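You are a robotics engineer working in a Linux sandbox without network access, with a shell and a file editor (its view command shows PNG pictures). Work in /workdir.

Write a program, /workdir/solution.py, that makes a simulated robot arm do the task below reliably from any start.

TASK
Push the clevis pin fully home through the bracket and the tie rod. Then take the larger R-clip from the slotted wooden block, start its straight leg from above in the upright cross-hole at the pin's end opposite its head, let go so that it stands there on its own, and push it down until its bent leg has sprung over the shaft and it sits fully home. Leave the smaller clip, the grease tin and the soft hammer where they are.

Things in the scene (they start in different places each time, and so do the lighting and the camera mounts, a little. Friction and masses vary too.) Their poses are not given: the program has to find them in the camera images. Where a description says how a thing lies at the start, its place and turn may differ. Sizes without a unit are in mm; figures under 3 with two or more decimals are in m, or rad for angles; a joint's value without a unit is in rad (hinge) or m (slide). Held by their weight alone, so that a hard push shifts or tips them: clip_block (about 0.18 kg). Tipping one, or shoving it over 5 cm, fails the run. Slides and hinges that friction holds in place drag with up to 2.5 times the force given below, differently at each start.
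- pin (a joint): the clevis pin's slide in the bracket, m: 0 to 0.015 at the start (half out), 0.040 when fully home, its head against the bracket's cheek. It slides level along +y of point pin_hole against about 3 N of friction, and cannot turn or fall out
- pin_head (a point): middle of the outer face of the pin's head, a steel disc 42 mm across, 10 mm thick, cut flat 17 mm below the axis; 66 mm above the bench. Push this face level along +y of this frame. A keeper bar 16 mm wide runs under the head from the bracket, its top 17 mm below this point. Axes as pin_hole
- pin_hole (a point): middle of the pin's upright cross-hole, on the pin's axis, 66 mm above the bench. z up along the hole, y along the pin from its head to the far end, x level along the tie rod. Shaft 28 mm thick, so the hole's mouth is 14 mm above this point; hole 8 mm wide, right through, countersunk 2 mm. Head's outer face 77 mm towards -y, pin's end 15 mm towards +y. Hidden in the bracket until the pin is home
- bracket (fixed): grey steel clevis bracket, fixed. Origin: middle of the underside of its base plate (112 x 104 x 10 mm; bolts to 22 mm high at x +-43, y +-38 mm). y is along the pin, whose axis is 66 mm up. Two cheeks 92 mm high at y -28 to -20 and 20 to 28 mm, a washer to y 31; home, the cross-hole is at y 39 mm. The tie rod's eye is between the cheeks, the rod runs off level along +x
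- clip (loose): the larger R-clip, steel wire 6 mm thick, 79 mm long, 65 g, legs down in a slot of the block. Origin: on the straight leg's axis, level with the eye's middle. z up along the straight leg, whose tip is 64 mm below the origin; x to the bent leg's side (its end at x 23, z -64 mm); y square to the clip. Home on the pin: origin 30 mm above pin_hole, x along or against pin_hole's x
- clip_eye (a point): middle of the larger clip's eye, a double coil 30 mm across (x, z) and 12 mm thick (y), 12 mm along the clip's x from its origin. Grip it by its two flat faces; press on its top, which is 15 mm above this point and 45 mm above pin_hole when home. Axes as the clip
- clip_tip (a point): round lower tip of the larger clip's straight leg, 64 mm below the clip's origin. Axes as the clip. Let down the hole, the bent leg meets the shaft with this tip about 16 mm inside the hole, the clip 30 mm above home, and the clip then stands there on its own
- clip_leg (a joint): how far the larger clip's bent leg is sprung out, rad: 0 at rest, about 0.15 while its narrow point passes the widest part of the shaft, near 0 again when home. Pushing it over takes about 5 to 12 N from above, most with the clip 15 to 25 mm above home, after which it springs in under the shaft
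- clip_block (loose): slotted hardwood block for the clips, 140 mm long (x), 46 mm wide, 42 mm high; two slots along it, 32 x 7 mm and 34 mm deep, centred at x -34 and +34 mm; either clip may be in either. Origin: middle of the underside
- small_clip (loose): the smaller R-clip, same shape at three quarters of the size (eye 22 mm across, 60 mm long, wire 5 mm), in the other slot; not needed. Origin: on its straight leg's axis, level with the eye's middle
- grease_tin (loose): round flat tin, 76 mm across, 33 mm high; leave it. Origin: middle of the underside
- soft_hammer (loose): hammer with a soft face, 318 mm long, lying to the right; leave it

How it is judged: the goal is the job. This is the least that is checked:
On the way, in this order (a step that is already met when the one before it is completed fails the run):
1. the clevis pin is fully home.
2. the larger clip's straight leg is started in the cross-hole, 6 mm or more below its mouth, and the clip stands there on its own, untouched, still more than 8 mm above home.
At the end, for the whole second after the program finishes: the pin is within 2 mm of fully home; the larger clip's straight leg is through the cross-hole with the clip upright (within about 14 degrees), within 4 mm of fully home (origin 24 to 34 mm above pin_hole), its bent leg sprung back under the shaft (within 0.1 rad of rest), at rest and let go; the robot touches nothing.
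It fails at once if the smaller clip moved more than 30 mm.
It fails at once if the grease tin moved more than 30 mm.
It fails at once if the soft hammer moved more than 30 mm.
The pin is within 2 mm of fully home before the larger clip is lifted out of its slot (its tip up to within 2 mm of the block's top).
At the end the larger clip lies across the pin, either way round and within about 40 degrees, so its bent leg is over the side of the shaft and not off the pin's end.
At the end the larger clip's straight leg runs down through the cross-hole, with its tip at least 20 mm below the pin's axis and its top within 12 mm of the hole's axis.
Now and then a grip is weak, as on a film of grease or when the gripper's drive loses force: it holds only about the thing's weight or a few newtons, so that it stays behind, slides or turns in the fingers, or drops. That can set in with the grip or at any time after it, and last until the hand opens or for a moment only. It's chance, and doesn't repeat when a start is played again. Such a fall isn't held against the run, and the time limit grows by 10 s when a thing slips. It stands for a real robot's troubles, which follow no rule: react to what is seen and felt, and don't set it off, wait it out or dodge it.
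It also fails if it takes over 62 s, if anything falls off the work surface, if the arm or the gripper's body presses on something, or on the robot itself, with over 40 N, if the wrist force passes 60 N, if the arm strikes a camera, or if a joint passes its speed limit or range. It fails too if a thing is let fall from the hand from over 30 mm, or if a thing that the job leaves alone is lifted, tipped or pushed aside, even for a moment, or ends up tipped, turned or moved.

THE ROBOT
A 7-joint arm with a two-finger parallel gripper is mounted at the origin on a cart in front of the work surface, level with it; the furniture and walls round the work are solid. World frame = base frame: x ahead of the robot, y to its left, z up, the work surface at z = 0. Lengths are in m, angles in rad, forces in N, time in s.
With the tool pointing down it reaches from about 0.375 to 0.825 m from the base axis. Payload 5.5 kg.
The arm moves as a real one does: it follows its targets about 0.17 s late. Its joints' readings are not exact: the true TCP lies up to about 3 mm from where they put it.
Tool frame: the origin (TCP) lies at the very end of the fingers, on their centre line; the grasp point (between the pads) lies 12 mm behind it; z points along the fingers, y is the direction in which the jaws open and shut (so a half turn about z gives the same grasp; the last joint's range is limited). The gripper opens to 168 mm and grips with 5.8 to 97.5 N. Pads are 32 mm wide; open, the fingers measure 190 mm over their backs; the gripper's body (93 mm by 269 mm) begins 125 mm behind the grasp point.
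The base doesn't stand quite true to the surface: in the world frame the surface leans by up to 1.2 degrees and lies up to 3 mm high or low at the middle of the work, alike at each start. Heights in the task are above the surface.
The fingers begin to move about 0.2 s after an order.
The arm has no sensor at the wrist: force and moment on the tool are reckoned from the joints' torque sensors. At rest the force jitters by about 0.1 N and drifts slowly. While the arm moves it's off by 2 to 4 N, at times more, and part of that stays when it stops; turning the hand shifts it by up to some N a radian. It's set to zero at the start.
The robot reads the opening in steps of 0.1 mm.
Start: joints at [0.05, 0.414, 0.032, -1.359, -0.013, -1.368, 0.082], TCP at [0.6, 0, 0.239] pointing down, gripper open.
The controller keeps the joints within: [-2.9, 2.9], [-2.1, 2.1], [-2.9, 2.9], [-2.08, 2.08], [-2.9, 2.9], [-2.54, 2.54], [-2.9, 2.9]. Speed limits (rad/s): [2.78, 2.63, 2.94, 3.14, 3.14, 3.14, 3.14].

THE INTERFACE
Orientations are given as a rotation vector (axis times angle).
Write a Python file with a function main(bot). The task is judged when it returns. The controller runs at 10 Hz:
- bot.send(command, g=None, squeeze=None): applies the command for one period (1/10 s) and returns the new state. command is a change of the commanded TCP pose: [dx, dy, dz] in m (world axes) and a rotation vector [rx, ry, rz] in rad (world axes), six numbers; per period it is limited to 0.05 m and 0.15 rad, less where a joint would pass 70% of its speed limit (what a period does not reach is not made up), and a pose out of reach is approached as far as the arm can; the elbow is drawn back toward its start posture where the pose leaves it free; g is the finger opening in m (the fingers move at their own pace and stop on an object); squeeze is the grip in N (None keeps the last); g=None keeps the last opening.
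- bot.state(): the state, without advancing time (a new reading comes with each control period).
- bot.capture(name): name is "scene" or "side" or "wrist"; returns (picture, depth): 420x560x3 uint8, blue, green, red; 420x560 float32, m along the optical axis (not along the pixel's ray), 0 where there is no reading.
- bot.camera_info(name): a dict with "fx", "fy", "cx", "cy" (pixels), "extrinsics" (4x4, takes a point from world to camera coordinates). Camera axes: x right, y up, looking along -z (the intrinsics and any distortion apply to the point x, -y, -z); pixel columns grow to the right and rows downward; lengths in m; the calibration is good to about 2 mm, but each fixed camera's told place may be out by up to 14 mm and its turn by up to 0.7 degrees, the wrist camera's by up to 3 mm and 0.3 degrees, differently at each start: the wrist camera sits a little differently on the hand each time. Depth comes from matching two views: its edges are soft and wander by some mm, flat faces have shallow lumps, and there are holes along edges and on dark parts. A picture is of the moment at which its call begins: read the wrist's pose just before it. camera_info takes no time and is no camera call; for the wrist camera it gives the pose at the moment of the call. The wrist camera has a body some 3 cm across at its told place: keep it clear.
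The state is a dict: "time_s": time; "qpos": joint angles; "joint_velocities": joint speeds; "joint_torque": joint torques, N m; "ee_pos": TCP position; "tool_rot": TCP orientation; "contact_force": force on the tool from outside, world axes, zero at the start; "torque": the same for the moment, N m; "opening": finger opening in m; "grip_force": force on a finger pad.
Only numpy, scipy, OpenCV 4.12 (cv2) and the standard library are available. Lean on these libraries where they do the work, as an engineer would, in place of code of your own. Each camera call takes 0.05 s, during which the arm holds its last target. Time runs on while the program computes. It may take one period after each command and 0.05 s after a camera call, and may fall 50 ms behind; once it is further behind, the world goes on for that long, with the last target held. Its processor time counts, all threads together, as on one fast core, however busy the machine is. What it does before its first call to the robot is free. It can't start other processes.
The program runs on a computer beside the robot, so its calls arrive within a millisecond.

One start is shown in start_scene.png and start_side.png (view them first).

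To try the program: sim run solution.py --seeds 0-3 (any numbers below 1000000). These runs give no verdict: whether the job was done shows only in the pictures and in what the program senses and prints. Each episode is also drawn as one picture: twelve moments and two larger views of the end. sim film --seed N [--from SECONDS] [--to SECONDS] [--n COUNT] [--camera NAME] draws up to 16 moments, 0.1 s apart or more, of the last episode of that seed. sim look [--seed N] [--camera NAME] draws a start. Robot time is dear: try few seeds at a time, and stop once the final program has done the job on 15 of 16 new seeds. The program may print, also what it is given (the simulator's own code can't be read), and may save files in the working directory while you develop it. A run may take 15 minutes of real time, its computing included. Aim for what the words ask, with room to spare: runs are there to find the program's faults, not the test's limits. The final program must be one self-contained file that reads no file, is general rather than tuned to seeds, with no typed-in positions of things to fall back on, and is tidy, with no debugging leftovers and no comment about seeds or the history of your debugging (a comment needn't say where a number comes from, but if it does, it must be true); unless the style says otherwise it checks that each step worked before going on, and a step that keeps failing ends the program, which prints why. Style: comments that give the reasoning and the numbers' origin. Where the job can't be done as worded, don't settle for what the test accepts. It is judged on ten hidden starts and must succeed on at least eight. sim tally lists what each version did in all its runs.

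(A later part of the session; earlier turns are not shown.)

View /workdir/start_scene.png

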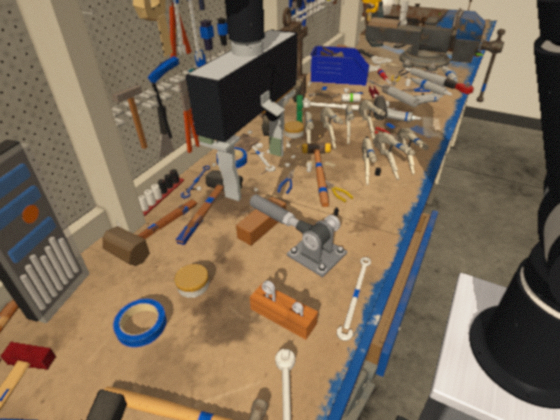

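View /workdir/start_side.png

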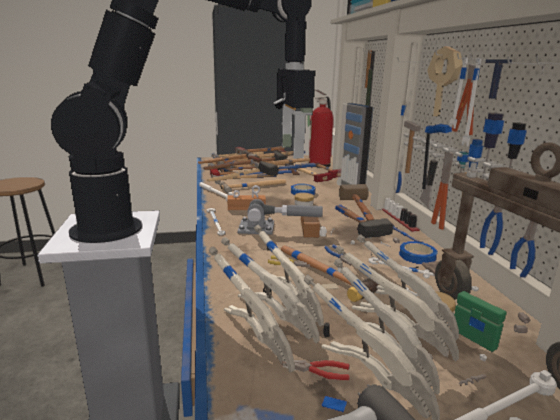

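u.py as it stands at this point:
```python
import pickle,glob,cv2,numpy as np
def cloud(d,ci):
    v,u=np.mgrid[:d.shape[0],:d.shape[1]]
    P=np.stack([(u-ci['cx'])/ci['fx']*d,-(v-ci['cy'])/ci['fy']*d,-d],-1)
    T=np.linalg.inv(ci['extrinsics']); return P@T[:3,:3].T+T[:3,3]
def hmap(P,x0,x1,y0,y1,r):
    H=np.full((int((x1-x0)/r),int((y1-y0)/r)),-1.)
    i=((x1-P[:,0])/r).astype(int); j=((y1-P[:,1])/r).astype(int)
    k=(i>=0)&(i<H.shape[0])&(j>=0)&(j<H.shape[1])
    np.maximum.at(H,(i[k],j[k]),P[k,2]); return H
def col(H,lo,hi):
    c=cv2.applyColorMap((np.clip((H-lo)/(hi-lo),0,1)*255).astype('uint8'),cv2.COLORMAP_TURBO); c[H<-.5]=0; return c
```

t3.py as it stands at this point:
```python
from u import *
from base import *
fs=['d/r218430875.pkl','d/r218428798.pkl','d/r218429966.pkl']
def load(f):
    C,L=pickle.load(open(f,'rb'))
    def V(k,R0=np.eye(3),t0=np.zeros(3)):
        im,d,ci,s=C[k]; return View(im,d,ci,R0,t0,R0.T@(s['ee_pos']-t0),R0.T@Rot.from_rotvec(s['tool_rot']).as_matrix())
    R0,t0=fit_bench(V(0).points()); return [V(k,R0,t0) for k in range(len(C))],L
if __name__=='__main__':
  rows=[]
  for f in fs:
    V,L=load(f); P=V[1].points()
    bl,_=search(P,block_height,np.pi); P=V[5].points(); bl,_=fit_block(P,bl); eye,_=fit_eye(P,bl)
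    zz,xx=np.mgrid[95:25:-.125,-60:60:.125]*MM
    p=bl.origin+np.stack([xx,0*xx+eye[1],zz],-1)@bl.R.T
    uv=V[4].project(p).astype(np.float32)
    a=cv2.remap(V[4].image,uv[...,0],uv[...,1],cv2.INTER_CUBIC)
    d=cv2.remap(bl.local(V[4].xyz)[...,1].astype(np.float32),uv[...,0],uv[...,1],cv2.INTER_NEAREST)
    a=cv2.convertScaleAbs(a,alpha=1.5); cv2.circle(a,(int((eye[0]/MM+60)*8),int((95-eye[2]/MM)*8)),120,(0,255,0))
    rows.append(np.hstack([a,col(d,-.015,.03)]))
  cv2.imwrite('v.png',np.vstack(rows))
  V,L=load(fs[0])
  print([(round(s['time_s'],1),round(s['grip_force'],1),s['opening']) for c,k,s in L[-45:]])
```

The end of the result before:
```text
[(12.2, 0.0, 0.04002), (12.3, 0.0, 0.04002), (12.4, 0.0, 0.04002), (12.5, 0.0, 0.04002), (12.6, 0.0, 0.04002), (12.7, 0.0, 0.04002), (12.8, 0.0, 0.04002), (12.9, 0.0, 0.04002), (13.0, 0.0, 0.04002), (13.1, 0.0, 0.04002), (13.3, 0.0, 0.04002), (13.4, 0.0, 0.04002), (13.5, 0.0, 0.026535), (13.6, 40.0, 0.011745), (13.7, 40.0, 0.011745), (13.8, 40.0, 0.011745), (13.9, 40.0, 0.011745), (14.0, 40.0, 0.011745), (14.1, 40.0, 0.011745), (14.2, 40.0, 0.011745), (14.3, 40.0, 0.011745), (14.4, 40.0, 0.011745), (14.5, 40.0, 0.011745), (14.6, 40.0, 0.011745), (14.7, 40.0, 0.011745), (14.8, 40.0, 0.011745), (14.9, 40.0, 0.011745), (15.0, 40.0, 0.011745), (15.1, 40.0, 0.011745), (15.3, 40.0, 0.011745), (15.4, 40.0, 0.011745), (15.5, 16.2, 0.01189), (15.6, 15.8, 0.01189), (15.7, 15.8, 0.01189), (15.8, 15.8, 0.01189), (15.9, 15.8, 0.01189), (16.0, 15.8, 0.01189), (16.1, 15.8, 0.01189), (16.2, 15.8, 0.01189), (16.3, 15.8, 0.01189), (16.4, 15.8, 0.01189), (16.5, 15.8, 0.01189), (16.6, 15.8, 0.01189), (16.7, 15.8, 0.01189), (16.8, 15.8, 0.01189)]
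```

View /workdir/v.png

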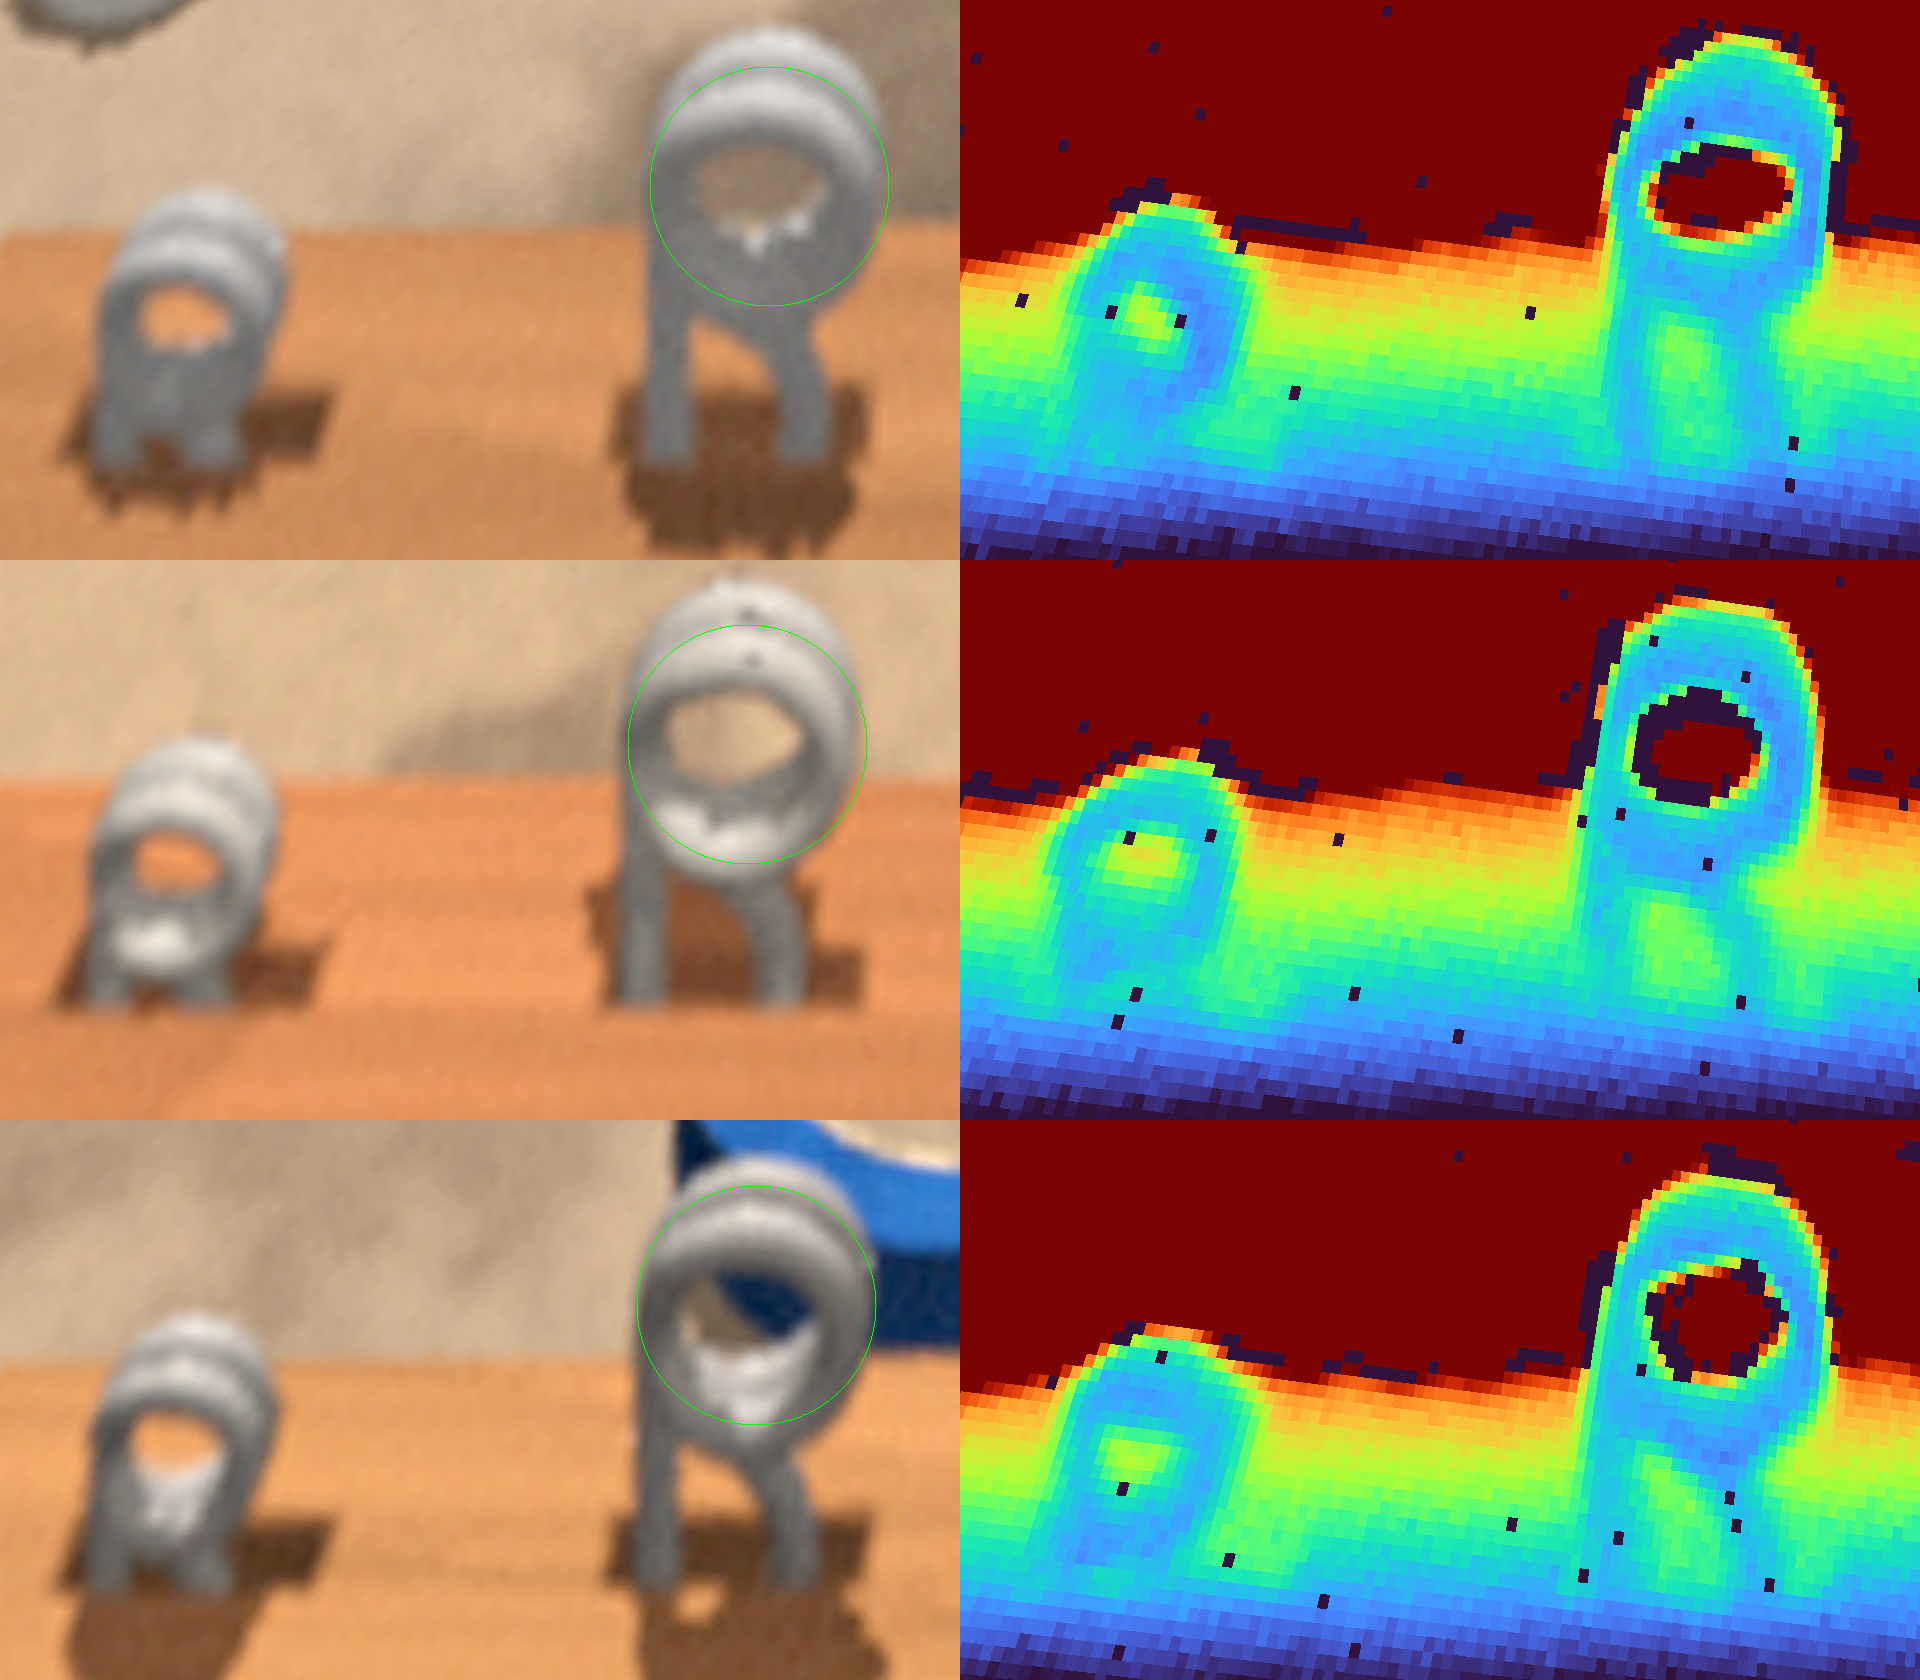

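```bash
cd /workdir; cat > t4.py <<'E'
from t3 import *
rows=[]
for f in fs:
    V,L=load(f); r=[]
    for k in (6,8,10):
        v=V[k]; q=((v.xyz[v.depth>0]-v.tcp)@v.tool)/MM
        q=q[(abs(q[:,1])<4.5)&(abs(q[:,0])<40)&(q[:,2]>-50)&(q[:,2]<70)]
        im=np.zeros((600,500,3),np.uint8)
        for x,y,z in q: cv2.circle(im,(int(250+5*x),int(250+5*z)),1,(255,int(128+28*y),128),-1)
        def P(x,z): return (int(250+5*(x-12)),int(250+5*(-z-12)))
        cv2.circle(im,P(12,0),75,(0,255,0)); 
        cv2.polylines(im,[np.array([P(0,0),P(0,-64)]),np.array([P(*a) for a in [(12,-12),(14,-19),(17.5,-26),(17,-34),(11.5,-44),(23,-64)]])],False,(0,255,255))
        r.append(im)
    rows.append(np.hstack(r))
    b,_=search(V[1].points(),bracket_height,2*np.pi)
    for k in (1,2,3,10):
        b,c=fit_bracket(V[k].points(),b); print(k,(b.origin*1e3).round(1),np.degrees(b.yaw).round(2),c)
cv2.imwrite('v.png',np.vstack(rows))
E
python3 t4.py
```

View /workdir/v.png

```text
1 [ 526.3 -166.5   -1. ] -16.88 0.8366963866729236
2 [ 5.240e+02 -1.692e+02 -4.000e-01] -15.97 0.8807390817469205
3 [ 524.9 -167.7   -1. ] -16.47 0.8009506833036245
10 [ 524.6 -168.1   -0.8] -16.26 0.822237017310253
1 [ 5.371e+02 -1.201e+02 -3.000e-01] -9.81 0.8331589958158996
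2 [ 535.6 -120.3    0.6] -9.22 0.8834355828220859
3 [ 5.365e+02 -1.198e+02  4.000e-01] -9.71 0.7992937021777516
10 [ 5.362e+02 -1.205e+02  3.000e-01] -9.31 0.8214051214707814
1 [ 395.5 -214.9   -0.8] -14.41 0.88558352402746
2 [ 393.7 -215.7   -1.8] -13.65 0.8768529076396807
3 [ 393.8 -214.8   -1.5] -13.98 0.809380637402285
10 [ 393.8 -215.4   -1.5] -13.85 0.8149141630901288
```

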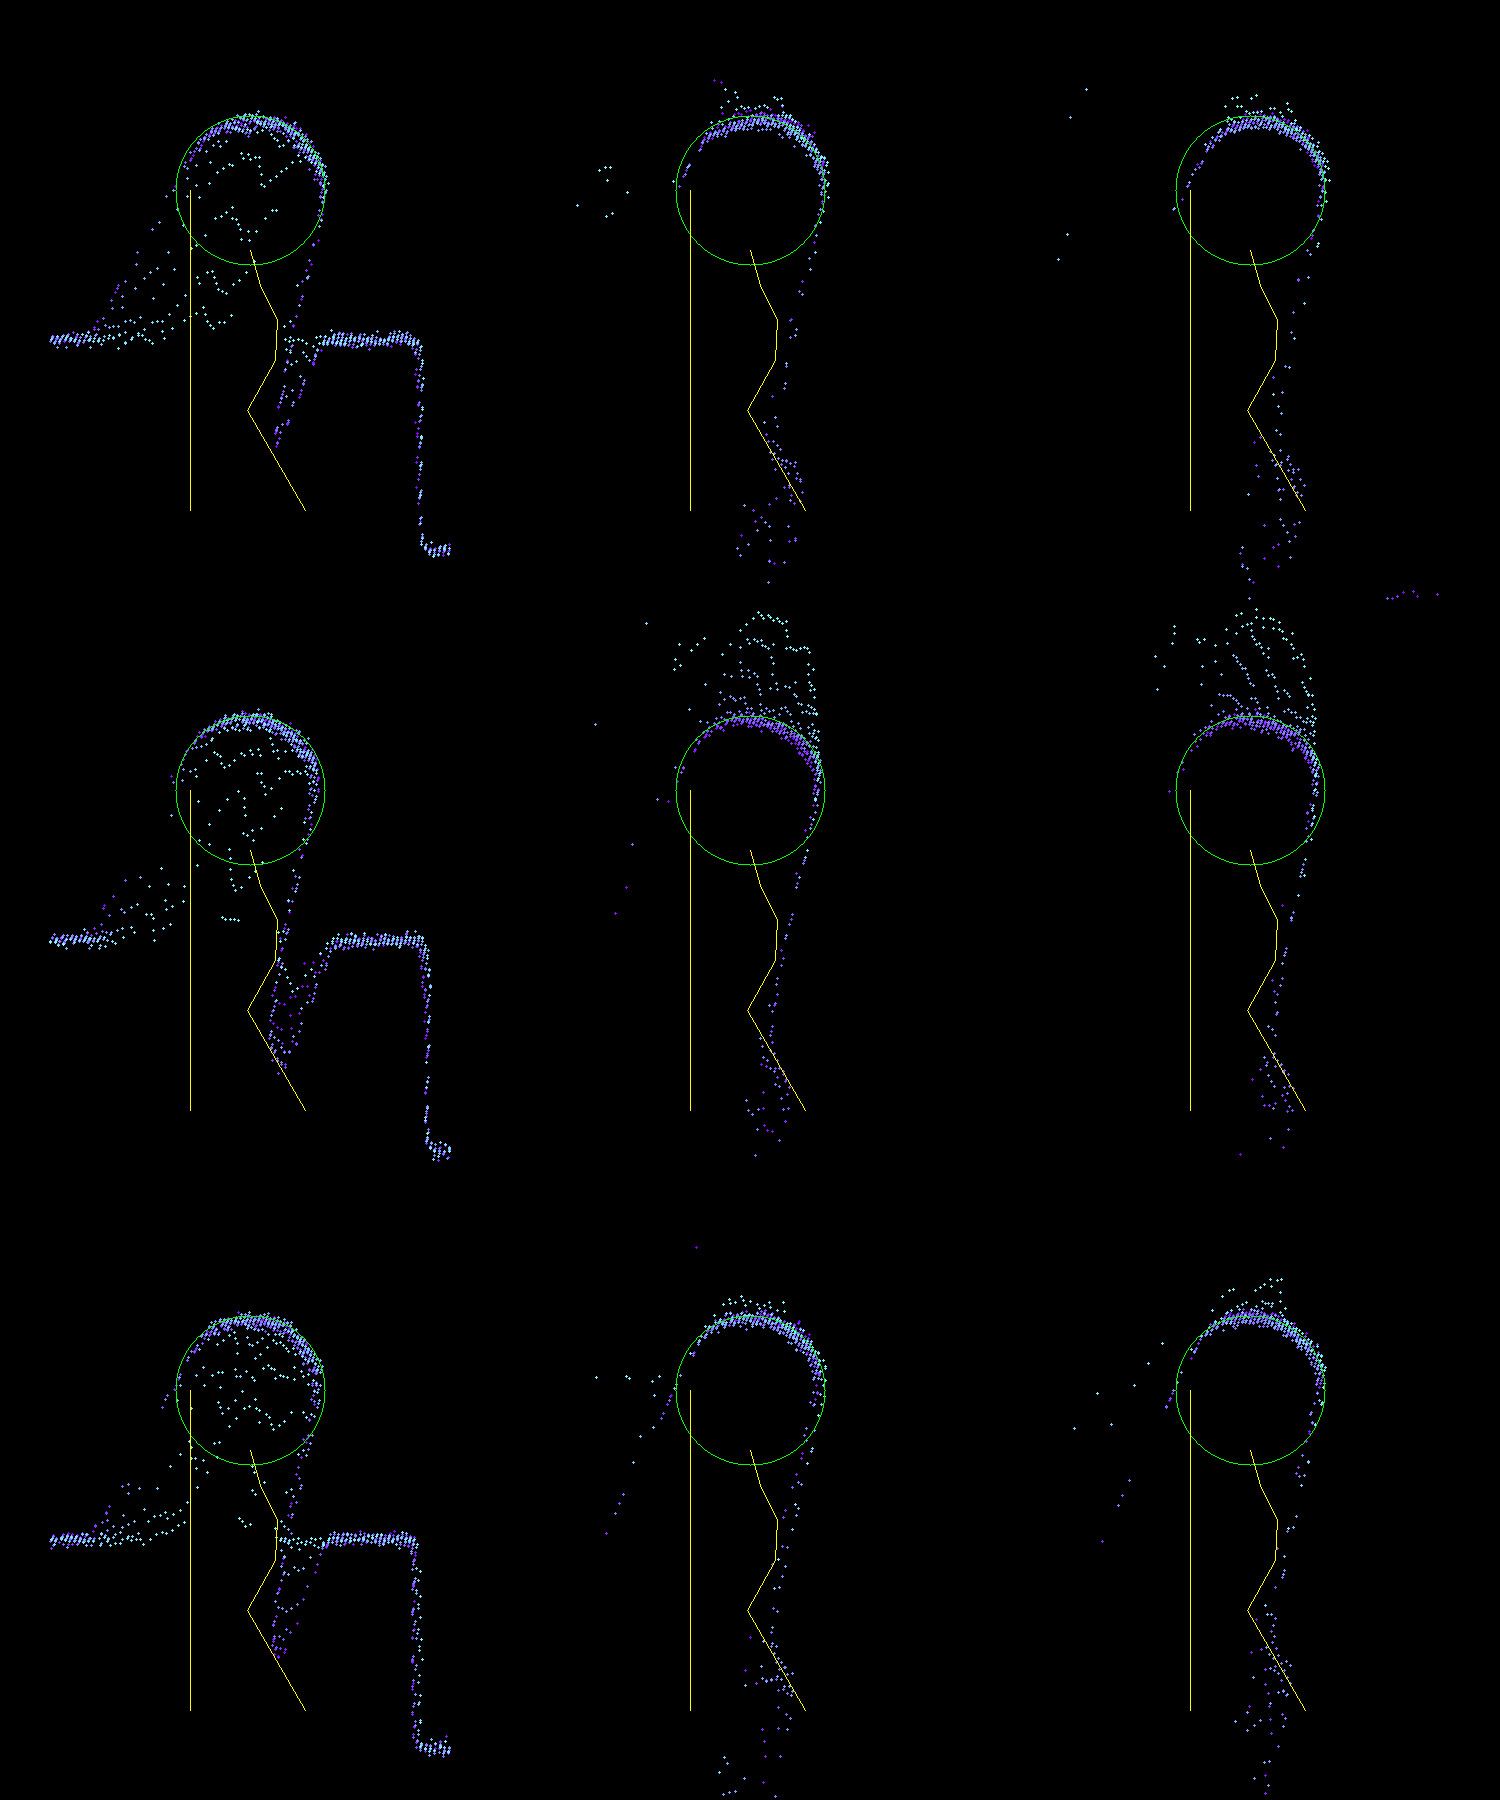

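```bash
cd /workdir; cat > solution.py <<'E'
"""Push the clevis pin home, stand the larger R-clip in its cross-hole, press it home.

Everything is measured with the wrist camera.  The held clip and the bracket are
measured in the same picture, so the errors of the camera mount and of the joint
readings (3 mm each) cancel where it matters: leg against hole.

All poses are in the bench frame (the world frame levelled to the fitted bench),
in metres.  Sizes of things come from the task sheet unless noted otherwise.
"""
import cv2
import numpy as np
from scipy.optimize import least_squares
from scipy.spatial.transform import Rotation as Rot

MM = 1e-3
UP = np.array([0.0, 0.0, 1.0])

# Bracket frame, with the pin home.
AXIS_Z = 66 * MM
MOUTH = np.array([0, 39, 80]) * MM       # mouth of the cross-hole
HEAD_Y = -38 * MM                        # outer face of the head
END_Y = 54 * MM                          # far end of the pin
STANDING_Z = 126 * MM                    # middle of the eye, bent leg resting on the shaft
HOME_Z = 96 * MM                         # middle of the eye, clip home

# Clip frame: the sheet's axes, but with the origin in the middle of the eye.
WIRE_R = 3 * MM
EYE_R = 15 * MM
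TIP = np.array([-12, 0, -64]) * MM
SLOT_EYE_Z = 72 * MM                     # slot floor 8 mm up, plus 64 mm of leg
BLOCK_TOP = 42 * MM

# Gripper.
PAD = 12 * MM                            # grasp point behind the TCP
FINGER = 11 * MM                         # thickness of a finger: (190 - 168) / 2
SQUEEZE = 60.0                           # steel on steel pads: nothing to crush

TRIES = 4


class Failure(Exception):
    """A step that cannot be completed; the text says why."""


# ---------------------------------------------------------------- geometry

def turn(axis, angle):
    return Rot.from_euler(axis, angle).as_matrix()


def down(yaw):
    """Tool pointing down, its x (the camera's side) at the given heading."""
    return turn("z", yaw) @ turn("x", np.pi)


def wrap(angle, period=2 * np.pi):
    return (angle + period / 2) % period - period / 2


class Pose:
    def __init__(self, p, R):
        self.p, self.R = np.array(p, float), R

    def __matmul__(self, other):
        return Pose(self.at(other.p), self.R @ other.R)

    def inverse(self):
        return Pose(-self.p @ self.R, self.R.T)

    def at(self, points):
        return self.p + np.asarray(points) @ self.R.T

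    def local(self, points):
        return (points - self.p) @ self.R

    @property
    def yaw(self):
        return np.arctan2(self.R[1, 0], self.R[0, 0])


def level(p, yaw):
    return Pose(p, turn("z", yaw))


def clip_wire():
    """Points along the middle of the clip's wire.

    The bends of the bent leg were read off camera pictures."""
    def path(*corners):
        xz = np.vstack([np.linspace(a, b, int(np.hypot(*np.subtract(a, b)) / 1.5) + 2)
                        for a, b in zip(corners, corners[1:])])
        return np.c_[xz[:, 0], np.zeros(len(xz)), xz[:, 1]]
    a = np.linspace(0, 2 * np.pi, 36, endpoint=False)
    coils = [np.c_[12 * np.cos(a), np.full(len(a), y), 12 * np.sin(a)] for y in (-3, 3)]
    straight = path((-12, 0), (-12, -62))
    bent = path((0, -12), (2, -19), (5.5, -26), (5, -34), (-0.5, -44), (10, -62))
    return np.vstack(coils + [straight, bent]) * MM


WIRE = clip_wire()


# ---------------------------------------------------------------- the robot

class View:
    """One wrist camera picture, with the poses of the camera and the tool."""

    def __init__(self, image, depth, info, bench, tool):
        self.image, self.depth, self.tool = image, depth, tool
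        self.focal = np.array([info["fx"], info["fy"]])
        self.centre = np.array([info["cx"], info["cy"]])
        T = np.linalg.inv(info["extrinsics"])
        self.camera = bench.inverse() @ Pose(T[:3, 3], T[:3, :3] @ np.diag([1.0, -1, -1]))
        self.pixels = np.stack(np.indices(depth.shape)[::-1], -1)
        self.rays = np.dstack([(self.pixels - self.centre) / self.focal, np.ones(depth.shape)])
        self.xyz = self.camera.at(self.rays * depth[..., None])
        # Depth is smeared across edges, leaving points in mid-air: keep flat patches.
        filled = np.where(depth > 0, depth, cv2.medianBlur(depth, 3))
        jump = cv2.morphologyEx(filled, cv2.MORPH_GRADIENT, np.ones((3, 3), np.uint8))
        self.solid = self.xyz[(depth > 0) & (jump < 8 * MM)]
        # What lies beyond the fingertips is not the robot.
        self.points = self.solid[tool.local(self.solid)[:, 2] > 5 * MM]

    def project(self, points):
        q = self.camera.local(points)
        return q[:, :2] / q[:, 2:] * self.focal + self.centre

    def steel(self, near):
        """How much of each pixel is steel (0..1), within 2 pixels of the mask `near`.

        Steel is grey in sun and shade alike; bench and block are warm.  Colour
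        edges are sharp where depth edges wander."""
        b, _, r = cv2.split(self.image.astype(np.float32))
        tint = np.abs(r - b) / (r + b + 1)
        grey = np.clip((0.17 - tint) / 0.12, 0, 1)
        return grey * cv2.dilate((near & (self.depth > 0)).astype(np.uint8), np.ones((5, 5), np.uint8))

    def outline(self, wire, pixels):
        """How much of each of the pixels the wire would cover (0..1)."""
        radius = WIRE_R * self.focal[0] / self.camera.local(wire)[:, 2]
        uv = self.project(wire)
        gap = np.hypot(pixels[:, :1] - uv[:, 0], pixels[:, 1:] - uv[:, 1]) - radius
        return np.clip(0.5 - gap.min(1) / 2, 0, 1)


class Arm:
    """Keeps the commanded pose and turns absolute targets into the bot's steps."""

    def __init__(self, bot):
        self.bot = bot
        self.bench = Pose(np.zeros(3), np.eye(3))
        self.state = bot.state()
        self.target = self.tool

    def use_bench(self, bench):
        self.target = bench.inverse() @ self.bench @ self.target
        self.bench = bench

    @property
    def tool(self):
        R = Rot.from_rotvec(self.state["tool_rot"]).as_matrix()
        return self.bench.inverse() @ Pose(self.state["ee_pos"], R)

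    @property
    def force(self):
        return self.state["contact_force"] @ self.bench.R

    @property
    def opening(self):
        return self.state["opening"]

    def step(self, target, **grip):
        rotation = Rot.from_matrix(target.R @ self.target.R.T).as_rotvec()
        command = np.r_[self.bench.R @ (target.p - self.target.p), self.bench.R @ rotation]
        self.state = self.bot.send(command, **grip)
        self.target = target

    def nudge(self, shift):
        self.step(Pose(self.target.p + shift, self.target.R))

    def wait(self, periods, **grip):
        """Hold still; returns the mean force, which serves as a fresh zero."""
        forces = []
        for _ in range(periods):
            self.step(self.target, **grip)
            forces.append(self.force)
        return np.mean(forces[-2:], axis=0)

    def move(self, p, R=None, speed=0.22, **grip):
        """Straight line with a smooth start and stop, well inside the joint speed limits."""
        start = self.target
        rotation = Rot.from_matrix((start.R if R is None else R) @ start.R.T).as_rotvec()
        length = np.linalg.norm(p - start.p)
        seconds = max(length / speed, np.linalg.norm(rotation) / 0.7, np.sqrt(5 * length), 0.2)
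        n = int(np.ceil(10 * seconds))
        for t in np.arange(1, n + 1) / n:
            s = t * t * (3 - 2 * t)
            self.step(Pose(start.p + s * (p - start.p),
                           Rot.from_rotvec(s * rotation).as_matrix() @ start.R), **grip)

    def rise(self, z, **grip):
        if self.target.p[2] < z:
            self.move(np.r_[self.target.p[:2], z], speed=0.12, **grip)

    def settle_at(self, p):
        """Joint friction leaves the arm up to 1 mm off its target: take that out."""
        self.wait(3)
        error = p - self.tool.p
        if np.linalg.norm(error) > 8 * MM:
            raise Failure("the arm cannot reach the pose it needs")
        self.nudge(error)
        return self.wait(3)

    def look(self, settle=3):
        """The arm runs 0.17 s late, so let it come to rest first."""
        if settle:
            self.wait(settle)
        self.state = self.bot.state()
        info = self.bot.camera_info("wrist")
        return View(*self.bot.capture("wrist"), info, self.bench, self.tool)


# ---------------------------------------------------------------- finding things

def fit_bench(points):
    p = points[::5]
    A, plane = np.c_[p[:, :2], np.ones(len(p))], np.zeros(3)
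    for band in (15, 6, 3, 2):
        on = np.abs(p[:, 2] - A @ plane) < band * MM
        plane = np.linalg.lstsq(A[on], p[on, 2], rcond=None)[0]
    tilt = Rot.align_vectors([[-plane[0], -plane[1], 1]], [UP])[0]
    return Pose(plane[2] * UP, tilt.as_matrix())


def bracket_shape(x, y):
    """Height in mm, and where it is known.  The rod's radii are from depth pictures."""
    def bar(offset, r):
        return (np.abs(offset) < r) * (66 + np.sqrt(np.maximum(r * r - offset * offset, 0)))
    plate = (np.abs(x) < 56) & (np.abs(y) < 52)
    height = np.maximum.reduce([10.0 * plate, bar(x, 26) * (np.abs(y) < 30),
                                bar(y, np.where(x < 90, 12, 18)) * (x > 0)])
    return height, plate | (x > 0) & (x < 130) & (np.abs(y) < 35)


def block_shape(x, y):
    """The block with an eye over each slot and a margin of bare bench."""
    eyes = (np.abs(np.abs(x) - 34) < 12) & (np.abs(y) < 6)
    height = np.where(eyes, 72.0, 42.0 * ((np.abs(x) < 70) & (np.abs(y) < 23)))
    return height, (np.abs(x) < 82) & (np.abs(y) < 35)


def search(points, shape, period):
    """Slide and turn a height template over the height map; returns pose and rms misfit in mm."""
    cell, half = 4, 34
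    p = points[(points[:, 2] > -0.01) & (points[:, 2] < 0.12)] / MM
    corner = p[:, :2].min(0) - half * cell
    ij = np.rint((p[:, :2] - corner) / cell).astype(int)
    H = np.full(ij.max(0) + half + 1, -99, np.float32)
    np.maximum.at(H, tuple(ij.T), p[:, 2].astype(np.float32))
    seen = (H > -99).astype(np.float32)
    H *= seen
    gx, gy = (np.indices((2 * half + 1,) * 2) - half) * cell

    def correlate(a, b):
        return cv2.matchTemplate(a, b.astype(np.float32), cv2.TM_CCORR)

    best, pose = np.inf, None
    for yaw in np.arange(-period / 2, period / 2, np.radians(7.5)):
        c, s = np.cos(yaw), np.sin(yaw)
        h, known = shape(c * gx + s * gy, c * gy - s * gx)
        squares = correlate(H * H, known) - 2 * correlate(H, h * known) + correlate(seen, h * h * known)
        unseen = 1 - correlate(seen, known) / known.sum()
        # An unseen cell counts as 20 mm wrong, so that hiding is no advantage.
        cost = np.where(unseen < 0.4, squares / known.sum() + unseen * 20 ** 2, np.inf)
        i = np.unravel_index(cost.argmin(), cost.shape)
        if cost[i] < best:
            best, pose = cost[i], level(np.r_[corner + (np.array(i) + half) * cell, 0] * MM, yaw)
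    return pose, np.sqrt(best)


def fit_bracket(points, guess):
    """Fit the round tops of the cheeks, the pin and the tie rod."""
    def cylinder(r, along, radius, start, end):
        a, b = r - radius, np.maximum(start - along, along - end)
        return np.hypot(np.maximum(a, 0), np.maximum(b, 0)) + np.minimum(np.maximum(a, b), 0)

    def distance(v):
        x, y, z = level(v[:3], v[3]).local(p).T / MM
        from_pin, from_rod = np.hypot(x, z - 66), np.hypot(y, z - 66)
        return np.minimum.reduce([
            cylinder(from_pin, y, 26, -28, 28),
            cylinder(from_pin, y, 14, -78, 54),
            cylinder(from_rod, x, np.interp(x, [26, 60, 62], [15, 12, 10]), 0, 84),
            cylinder(from_rod, x, 18, 98, 250)])

    x, y, z = guess.local(points).T / MM
    p = points[(x > -50) & (x < 170) & (np.abs(y) < 60) & (z > 66) & (z < 100)]
    if len(p) < 300:
        raise Failure("the bracket is not in view")
    p = p[::max(1, len(p) // 1500)]
    v = np.r_[guess.p, guess.yaw]
    for scale in (3, 1):
        fit = least_squares(distance, v, loss="cauchy", f_scale=scale,
                            x_scale=[MM, MM, MM, 0.01], max_nfev=20)
        v = fit.x
    if np.mean(np.abs(fit.fun) < 2) < 0.55:
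        raise Failure("what was taken for the bracket does not have its shape")
    return level(v[:3], v[3])


def pin_shortfall(points, bracket):
    """How far the pin's end is from where it is when home."""
    x, y, z = bracket.local(points).T
    shaft = (np.abs(x) < 8 * MM) & (np.abs(np.hypot(x, z - AXIS_Z) - 14 * MM) < 2.5 * MM) \
        & (z > AXIS_Z) & (y > 32 * MM) & (y < 65 * MM)
    return END_Y - (np.percentile(y[shaft], 98) if shaft.sum() > 20 else 32 * MM)


def fit_block(points, block):
    for _ in range(2):
        x, y, z = block.local(points).T
        top = points[(np.abs(x) < 82 * MM) & (np.abs(y) < 33 * MM) & (np.abs(z - BLOCK_TOP) < 4 * MM)]
        if len(top) < 200:
            raise Failure("the clip block is not in view")
        centre, size, angle = cv2.minAreaRect((top[:, :2] / MM).astype(np.float32))
        yaw = np.radians(angle) + (np.pi / 2 if size[0] < size[1] else 0)
        block = level(np.r_[np.multiply(centre, MM), np.median(top[:, 2]) - BLOCK_TOP], wrap(yaw, np.pi))
    return block


def fit_eye(q, up=1):
    """Middle of an eye in the x-z plane from points on its rim; None if they are no rim.

    The coils are round, so the seen surface lies on average 0.7 mm inside EYE_R."""
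    if len(q) < 25:
        return None
    xz = q[:, [0, 2]] / MM
    fit = least_squares(lambda c: np.linalg.norm(xz - c, axis=1) - 14.3,
                        np.median(xz, axis=0) - [0, 12 * up], loss="cauchy")
    on = np.abs(fit.fun) < 2
    if on.mean() < 0.5:
        return None
    return np.array([fit.x[0] * MM, q[on, 1].mean(), fit.x[1] * MM])


def eye_in_block(points, block):
    """The larger eye's top is 87 mm up, the smaller one's 68 mm: only one passes 75 mm."""
    q = block.local(points)
    eye = fit_eye(q[(np.abs(q[:, 0]) < 60 * MM) & (np.abs(q[:, 1]) < 15 * MM)
                    & (q[:, 2] > 75 * MM) & (q[:, 2] < 115 * MM)])
    return None if eye is None else block.at(eye)


def eye_on_pin(points, bracket):
    """Middle of the eye in the bracket's frame, if the clip is in the hole."""
    q = bracket.local(points)
    q = q[(np.linalg.norm(q[:, :2] - MOUTH[:2], axis=1) < 36 * MM) & (q[:, 2] > 97 * MM)]
    if len(q) < 25:
        return None
    q = q[q[:, 2] > np.percentile(q[:, 2], 95) - 9 * MM]
    # The clip may have turned on its leg: fit in the plane of the eye.
    axis = np.linalg.svd(q[:, :2] - q[:, :2].mean(0), full_matrices=False)[2][0]
    plane = level(np.zeros(3), np.arctan2(axis[1], axis[0]))
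    eye = fit_eye(plane.local(q))
    return None if eye is None else plane.at(eye)


def bent_leg_side(view, block, eye):
    """+1 if the bent leg is towards the block's +x, else -1, from an oblique view."""
    q = block.local(view.xyz) - block.local(eye)
    steel = view.steel((np.abs(q[..., 0]) < 22 * MM) & (np.abs(q[..., 1]) < 25 * MM))
    # Compare the part where the two ways round differ: the legs, just above the block.
    window = view.project(eye + np.array([[x, 0, z] for x, z in
                                          ((-20, -10), (20, -10), (20, -27), (-20, -27))]) * MM @ block.R.T)
    mask = cv2.fillConvexPoly(np.zeros(steel.shape, np.uint8), np.rint(window).astype(np.int32), 1) > 0
    pixels, seen = view.pixels[mask], steel[mask]
    misfit = {}
    for side in (1, -1):
        clip = level(eye, block.yaw + (side < 0) * np.pi)
        misfit[side] = min(
            np.mean((view.outline(clip.at(WIRE + [dx, dy, 0]), pixels) - seen) ** 2)
            for dx in np.arange(-3, 4) * MM for dy in np.array([-2, 0, 2]) * MM)
    print("DBG side", misfit)
    side = min(misfit, key=misfit.get)
    return side if misfit[side] < 0.7 * misfit[-side] else None


def eye_in_hand(view):
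    """Middle of the eye in the tool frame, seen through the gap between the fingers."""
    q = view.tool.local(view.solid)
    q = q[(np.abs(q[:, 0]) < 35 * MM) & (q[:, 2] > -45 * MM) & (q[:, 2] < 12 * MM)]
    # The camera may sit 3 mm off, so take the slice that shows most of a rim.
    best, eye = 0, None
    for y in np.arange(-3, 4, 1.5) * MM:
        inside = q[np.abs(q[:, 1] - y) < 2.5 * MM]
        c = fit_eye(inside, up=-1)
        if c is not None:
            r = np.linalg.norm((inside - c)[:, [0, 2]], axis=1)
            score = np.sum(np.abs(r - 14.3 * MM) < 1.5 * MM) - np.sum(r > 17 * MM)
            if score > best:
                best, eye = score, c
    return eye


def clip_in_hand(view, side):
    """Pose in the tool frame of a clip held by its flat faces, or None.

    The pads leave it three freedoms.  The eye gives two; the third, its swing,
    comes from the end of the nearer leg, which shows beyond the fingertips."""
    eye = eye_in_hand(view)
    if eye is None:
        return None
    hanging = turn("x", np.pi) @ turn("z", (side < 0) * np.pi)

    def pose(v):
        return Pose([eye[0], v[1], eye[2]], turn("y", v[0]) @ hanging)

    q = view.tool.local(view.xyz)
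    steel = view.steel((q[..., 2] < 0.11) & (np.abs(q[..., 1]) < 12 * MM))
    window = view.project(view.tool.at(np.array([[17, -6, 0], [17, 12, 0], [70, 12, 0], [70, -6, 0]]) * MM))
    mask = cv2.fillConvexPoly(np.zeros(steel.shape, np.uint8), np.rint(window).astype(np.int32), 1) > 0
    pixels, seen = view.pixels[mask], steel[mask]

    def misfit(v):
        return view.outline((view.tool @ pose(v)).at(WIRE), pixels) - seen

    start = min(([swing, y] for swing in np.radians(np.arange(-12, 40, 4)) for y in (-2 * MM, 2 * MM)),
                key=lambda v: np.sum(misfit(v) ** 2))
    fit = least_squares(misfit, start, x_scale=[0.02, MM], max_nfev=15)
    print("DBG hand", (eye / MM).round(1), np.degrees(fit.x[0]).round(1), (fit.x[1] / MM).round(1), 2 * fit.cost, np.sum(seen ** 2))
    return pose(fit.x) if 2 * fit.cost < 0.5 * np.sum(seen ** 2) else None
#MAIN
E
cat > t3.py <<'E'
from u import col
import pickle
from solution import *
fs=['d/r218430875.pkl','d/r218428798.pkl','d/r218429966.pkl']
def load(f,k0=0):
    C,L=pickle.load(open(f,'rb'))
    def V(k,b=Pose(np.zeros(3),np.eye(3))):
        im,d,ci,s=C[k]; v=View(im,d,ci,b,b.inverse()@Pose(s['ee_pos'],Rot.from_rotvec(s['tool_rot']).as_matrix())); v.s=s; return v
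    b=fit_bench(V(k0).points); return [V(k,b) for k in range(len(C))],L
E
cat > t4.py <<'E'
from t3 import *
import time
rows=[]
for f in fs:
    V,L=load(f); r=[]
    t=time.time();b,c=search(V[1].points,bracket_shape,2*np.pi); print(c,time.time()-t)
    for k in (1,3,10):
        b=fit_bracket(V[k].points,b); print(k,(b.p*1e3).round(1),np.degrees(b.yaw).round(2),pin_shortfall(V[k].points,b))
    bl,c=search(V[1].points,block_shape,np.pi); bl=fit_block(V[5].points,bl); e=eye_in_block(V[5].points,bl)
    t=time.time();print(bent_leg_side(V[4],bl,e),time.time()-t)
    for k in (8,10):
        t=time.time();p=clip_in_hand(V[k],1);print(time.time()-t)
    for k,(u,v) in ((4,(140,178)),(8,(250,215)),(10,(250,215))):
        im=V[k].image; s=V[k].steel(np.ones(im.shape[:2],bool))
        r+= [cv2.resize(a[v-35:v+35,u-35:u+35],(315,315),interpolation=0) for a in (im,cv2.cvtColor((s*255).astype('uint8'),cv2.COLOR_GRAY2BGR))]
    rows.append(np.hstack(r))
cv2.imwrite('v.png',np.vstack(rows))
E
python3 t4.py
```

View /workdir/v.png

```text
19.450150595507363 0.20674347877502441
1 [ 526.3 -166.5   -1. ] -16.88 0.022
3 [ 524.9 -168.1   -0.9] -16.29 0.002045370248691787
10 [ 524.9 -168.4   -0.9] -16.18 0.003217648079712025
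DBG side {1: np.float64(0.03290685868763717), -1: np.float64(0.27169806793299506)}
1 0.06435847282409668
DBG hand [  1.3  -1.5 -11.6] -3.0 -0.8 2.815226253162219 46.72657
0.2593116760253906
DBG hand [  1.4  -1.5 -11.2] 46.7 3.9 500.69769454618347 853.5248
0.34031033515930176
19.013770218002932 0.19453215599060059
1 [ 5.371e+02 -1.200e+02 -3.000e-01] -9.84 0.022
3 [ 5.364e+02 -1.200e+02  4.000e-01] -9.6 0.0018990400707158822
10 [ 5.363e+02 -1.208e+02  3.000e-01] -9.18 0.001708353942942574
DBG side {1: np.float64(0.03179752734975053), -1: np.float64(0.2892888287891197)}
1 0.06669092178344727
DBG hand [ -0.5  -3.1 -11.7] -3.4 -2.0 2.243304025469828 26.839926
0.2699453830718994
DBG hand [ -0.5  -3.1 -11.7] 44.7 2.8 494.3359275142447 646.3032
0.34440112113952637
21.807632622984656 0.19748544692993164
1 [ 395.6 -214.8   -0.9] -14.45 0.022
3 [ 394.  -215.    -1.5] -13.94 0.0033714371414157868
10 [ 393.7 -215.8   -1.5] -13.69 0.002121081814256312
DBG side {1: np.float64(0.04947127038963796), -1: np.float64(0.25870433814600513)}
1 0.06331205368041992
DBG hand [ -0.1  -1.6 -12.1] -3.5 -0.1 2.681588557061001 31.470066
0.27807116508483887
DBG hand [ -0.1  -1.5 -12.2] 44.6 3.8 523.3697738985607 798.946
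0.36401796340942383
```

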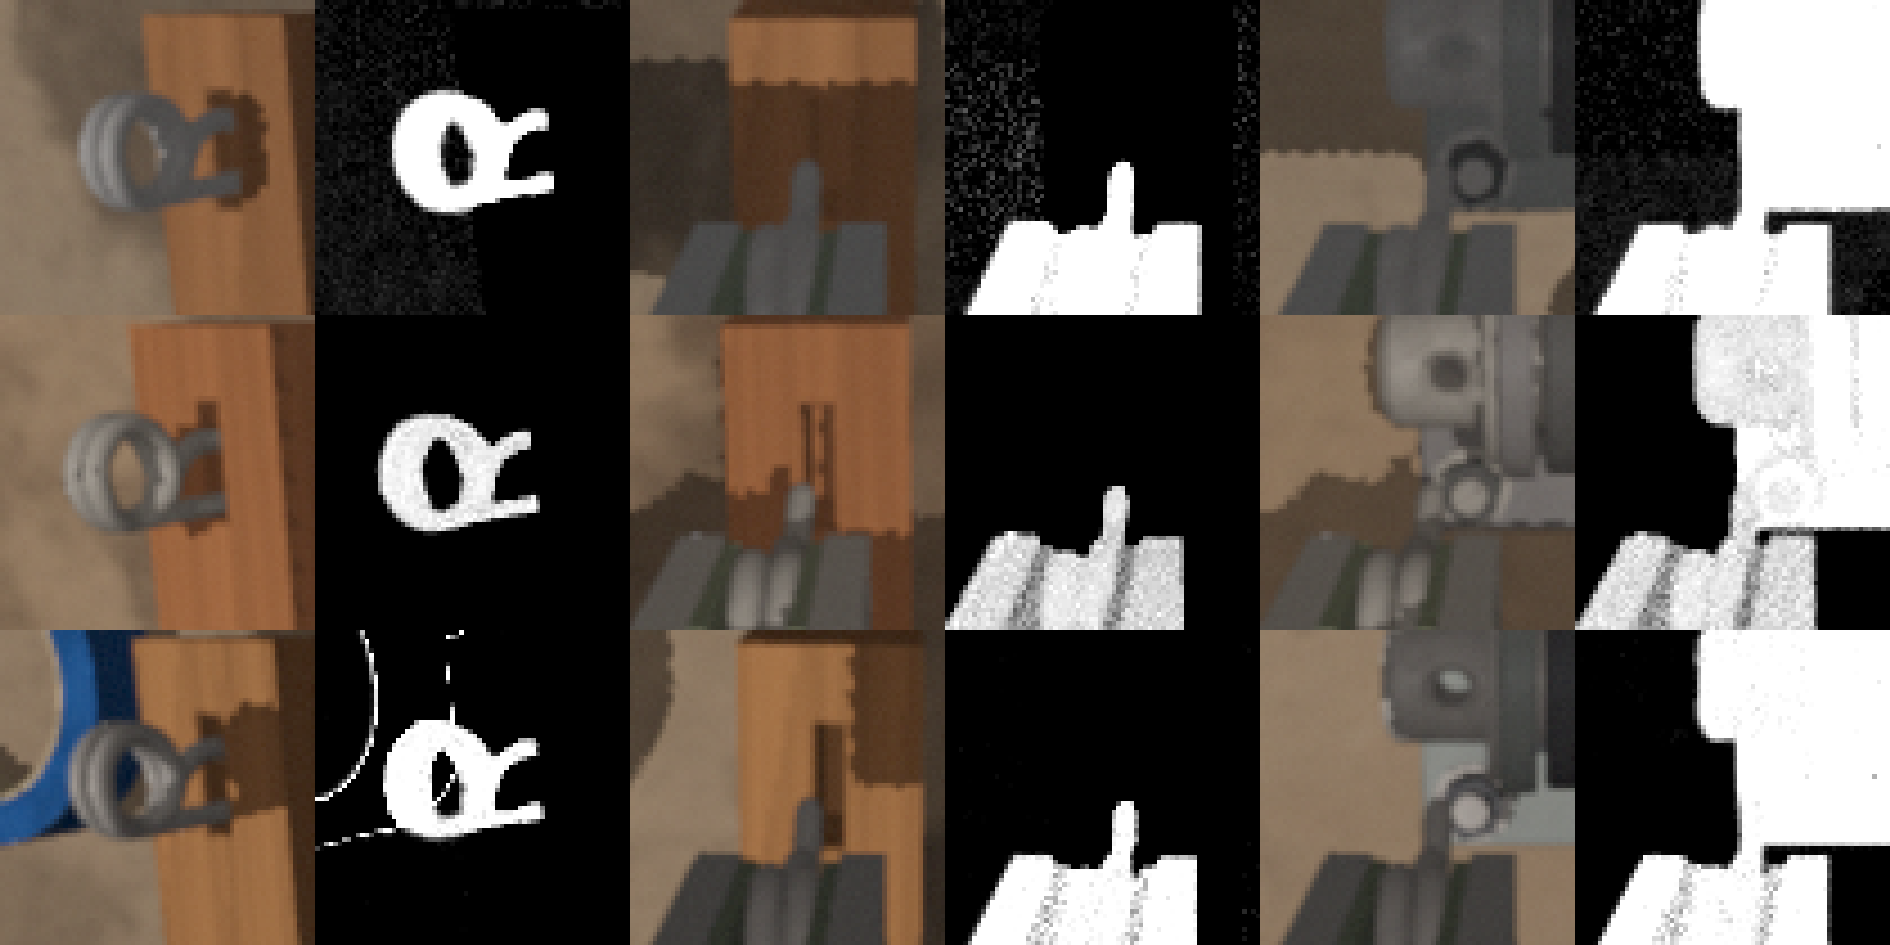

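```bash
cd /workdir; python3 - <<'E'
s=open('solution.py').read()
a=s.index('        b, _, r = cv2.split'); b=s.index('        return grey *')
s=s[:a]+'''        b, _, r = cv2.split(self.image.astype(np.float32))
        tint = (r - b) / (r + b + 1)
        # The light's colour varies, so go by the bench: steel is about 0.17 cooler.
        cooler = np.median(tint[np.abs(self.xyz[..., 2]) < 3 * MM]) - tint
        grey = np.clip((cooler - 0.025) / 0.12, 0, 1) * (cooler < 0.35)
'''+s[b:]
a=s.index('def pin_shortfall'); b=s.index('def fit_block')
s=s[:a]+'''def pin_shortfall(view, bracket):
    """How far the pin's end is from where it is when home.

    Needs the camera above the bracket, so that both the pin's end and the edge
    of the base plate stand out against the bench."""
    steel = view.steel(bracket.local(view.xyz)[..., 2] > 4 * MM).astype(np.float32)

    def edge(xs, z):
        y = np.arange(44, 60, 0.25)
        lines = np.array([view.project(bracket.at(np.c_[np.full_like(y, x), y, np.full_like(y, z)] * MM))
                          for x in xs], np.float32)
        return (y[0] + 0.25 * np.median(cv2.remap(steel, lines, None, cv2.INTER_LINEAR).sum(1))) * MM

    # The pin's end is 2 mm beyond the plate's edge; its chamfer puts the outline at z = 78 mm.
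    plate = edge((-34, -30, -26, 26, 30, 34), 10)
    print("DBG plate %.1f end %.1f" % (plate / MM, edge((-4, -2, 0, 2, 4), 78) / MM))
    return plate + 2 * MM - edge((-4, -2, 0, 2, 4), 78)


'''+s[b:]
open('solution.py','w').write(s)
E
cat > t4.py <<'E'
from t3 import *
for f in fs:
    V,L=load(f); r=[]
    b,c=search(V[1].points,bracket_shape,2*np.pi)
    for k in (3,10):
        b=fit_bracket(V[k].points,b); print(k,(b.p*1e3).round(1),np.degrees(b.yaw).round(2),pin_shortfall(V[k],b))
    bl,c=search(V[1].points,block_shape,np.pi); bl=fit_block(V[5].points,bl); e=eye_in_block(V[5].points,bl)
    v=V[4]; st=v.steel(abs(bl.local(v.xyz)[...,1])<.025)
    w=v.project(e+np.array([[x,0,z] for x,z in ((-22,22),(22,22),(22,-27),(-22,-27))])*MM@bl.R.T)
    m=cv2.fillConvexPoly(np.zeros(st.shape,np.uint8),np.rint(w).astype(np.int32),1)>0
    fit=least_squares(lambda p:v.outline((level(e,bl.yaw)@Pose([p[0],p[1],0],turn('y',p[2]))).at(WIRE),v.pixels[m])-st[m],[0,0,0],x_scale=[MM,MM,.02],diff_step=None)
    print('side',fit.x[:2]/MM,np.degrees(fit.x[2]))
    p=V[8].tool@clip_in_hand(V[8],1); print('held',(bl.R.T@p.R[:,2])*57.3, V[8].tool.R[:,2]@bl.R*57.3)
E
python3 t4.py
```

```text
DBG plate 52.0 end 54.2
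3 [ 524.9 -168.1   -0.9] -16.29 -0.00027938652038574097
DBG plate 52.2 end 54.6
10 [ 524.9 -168.4   -0.9] -16.18 -0.00039708614349365234
side [-0.9140684   0.89581215] 0.10683579280102447
DBG hand [  1.3  -1.5 -11.6] -3.2 -0.8 3.0900290323750643 39.4052
held [3.17547023e+00 7.24662351e-04 5.72119427e+01] [ 6.24735959e-02 -2.80256716e-03 -5.72999659e+01]
DBG plate 52.4 end 55.1
3 [ 5.364e+02 -1.203e+02  4.000e-01] -9.48 -0.000670173645019527
DBG plate 53.0 end 55.6
10 [ 5.363e+02 -1.208e+02  3.000e-01] -9.18 -0.000651258468627923
side [-1.56281689  1.79241757] -0.0731571048024992
DBG hand [ -0.5  -3.1 -11.7] -3.2 -2.0 1.9462818388169245 33.309273
held [3.12353592e+00 2.57613952e-02 5.72147958e+01] [ 5.52796111e-02 -2.58732247e-02 -5.72999675e+01]
DBG plate 52.3 end 53.4
3 [ 393.9 -215.2   -1.5] -13.83 0.0008699073791503947
DBG plate 52.9 end 54.0
10 [ 393.7 -215.8   -1.5] -13.69 0.0008893013000488281
side [-0.39627606  0.01571811] 0.3894084693101894
DBG hand [ -0.1  -1.6 -12.1] -3.7 -0.1 3.0563770756624504 27.065702
held [3.62142366e+00 1.67335342e-02 5.71854440e+01] [ 4.83761111e-02 -1.71341077e-02 -5.72999770e+01]
```

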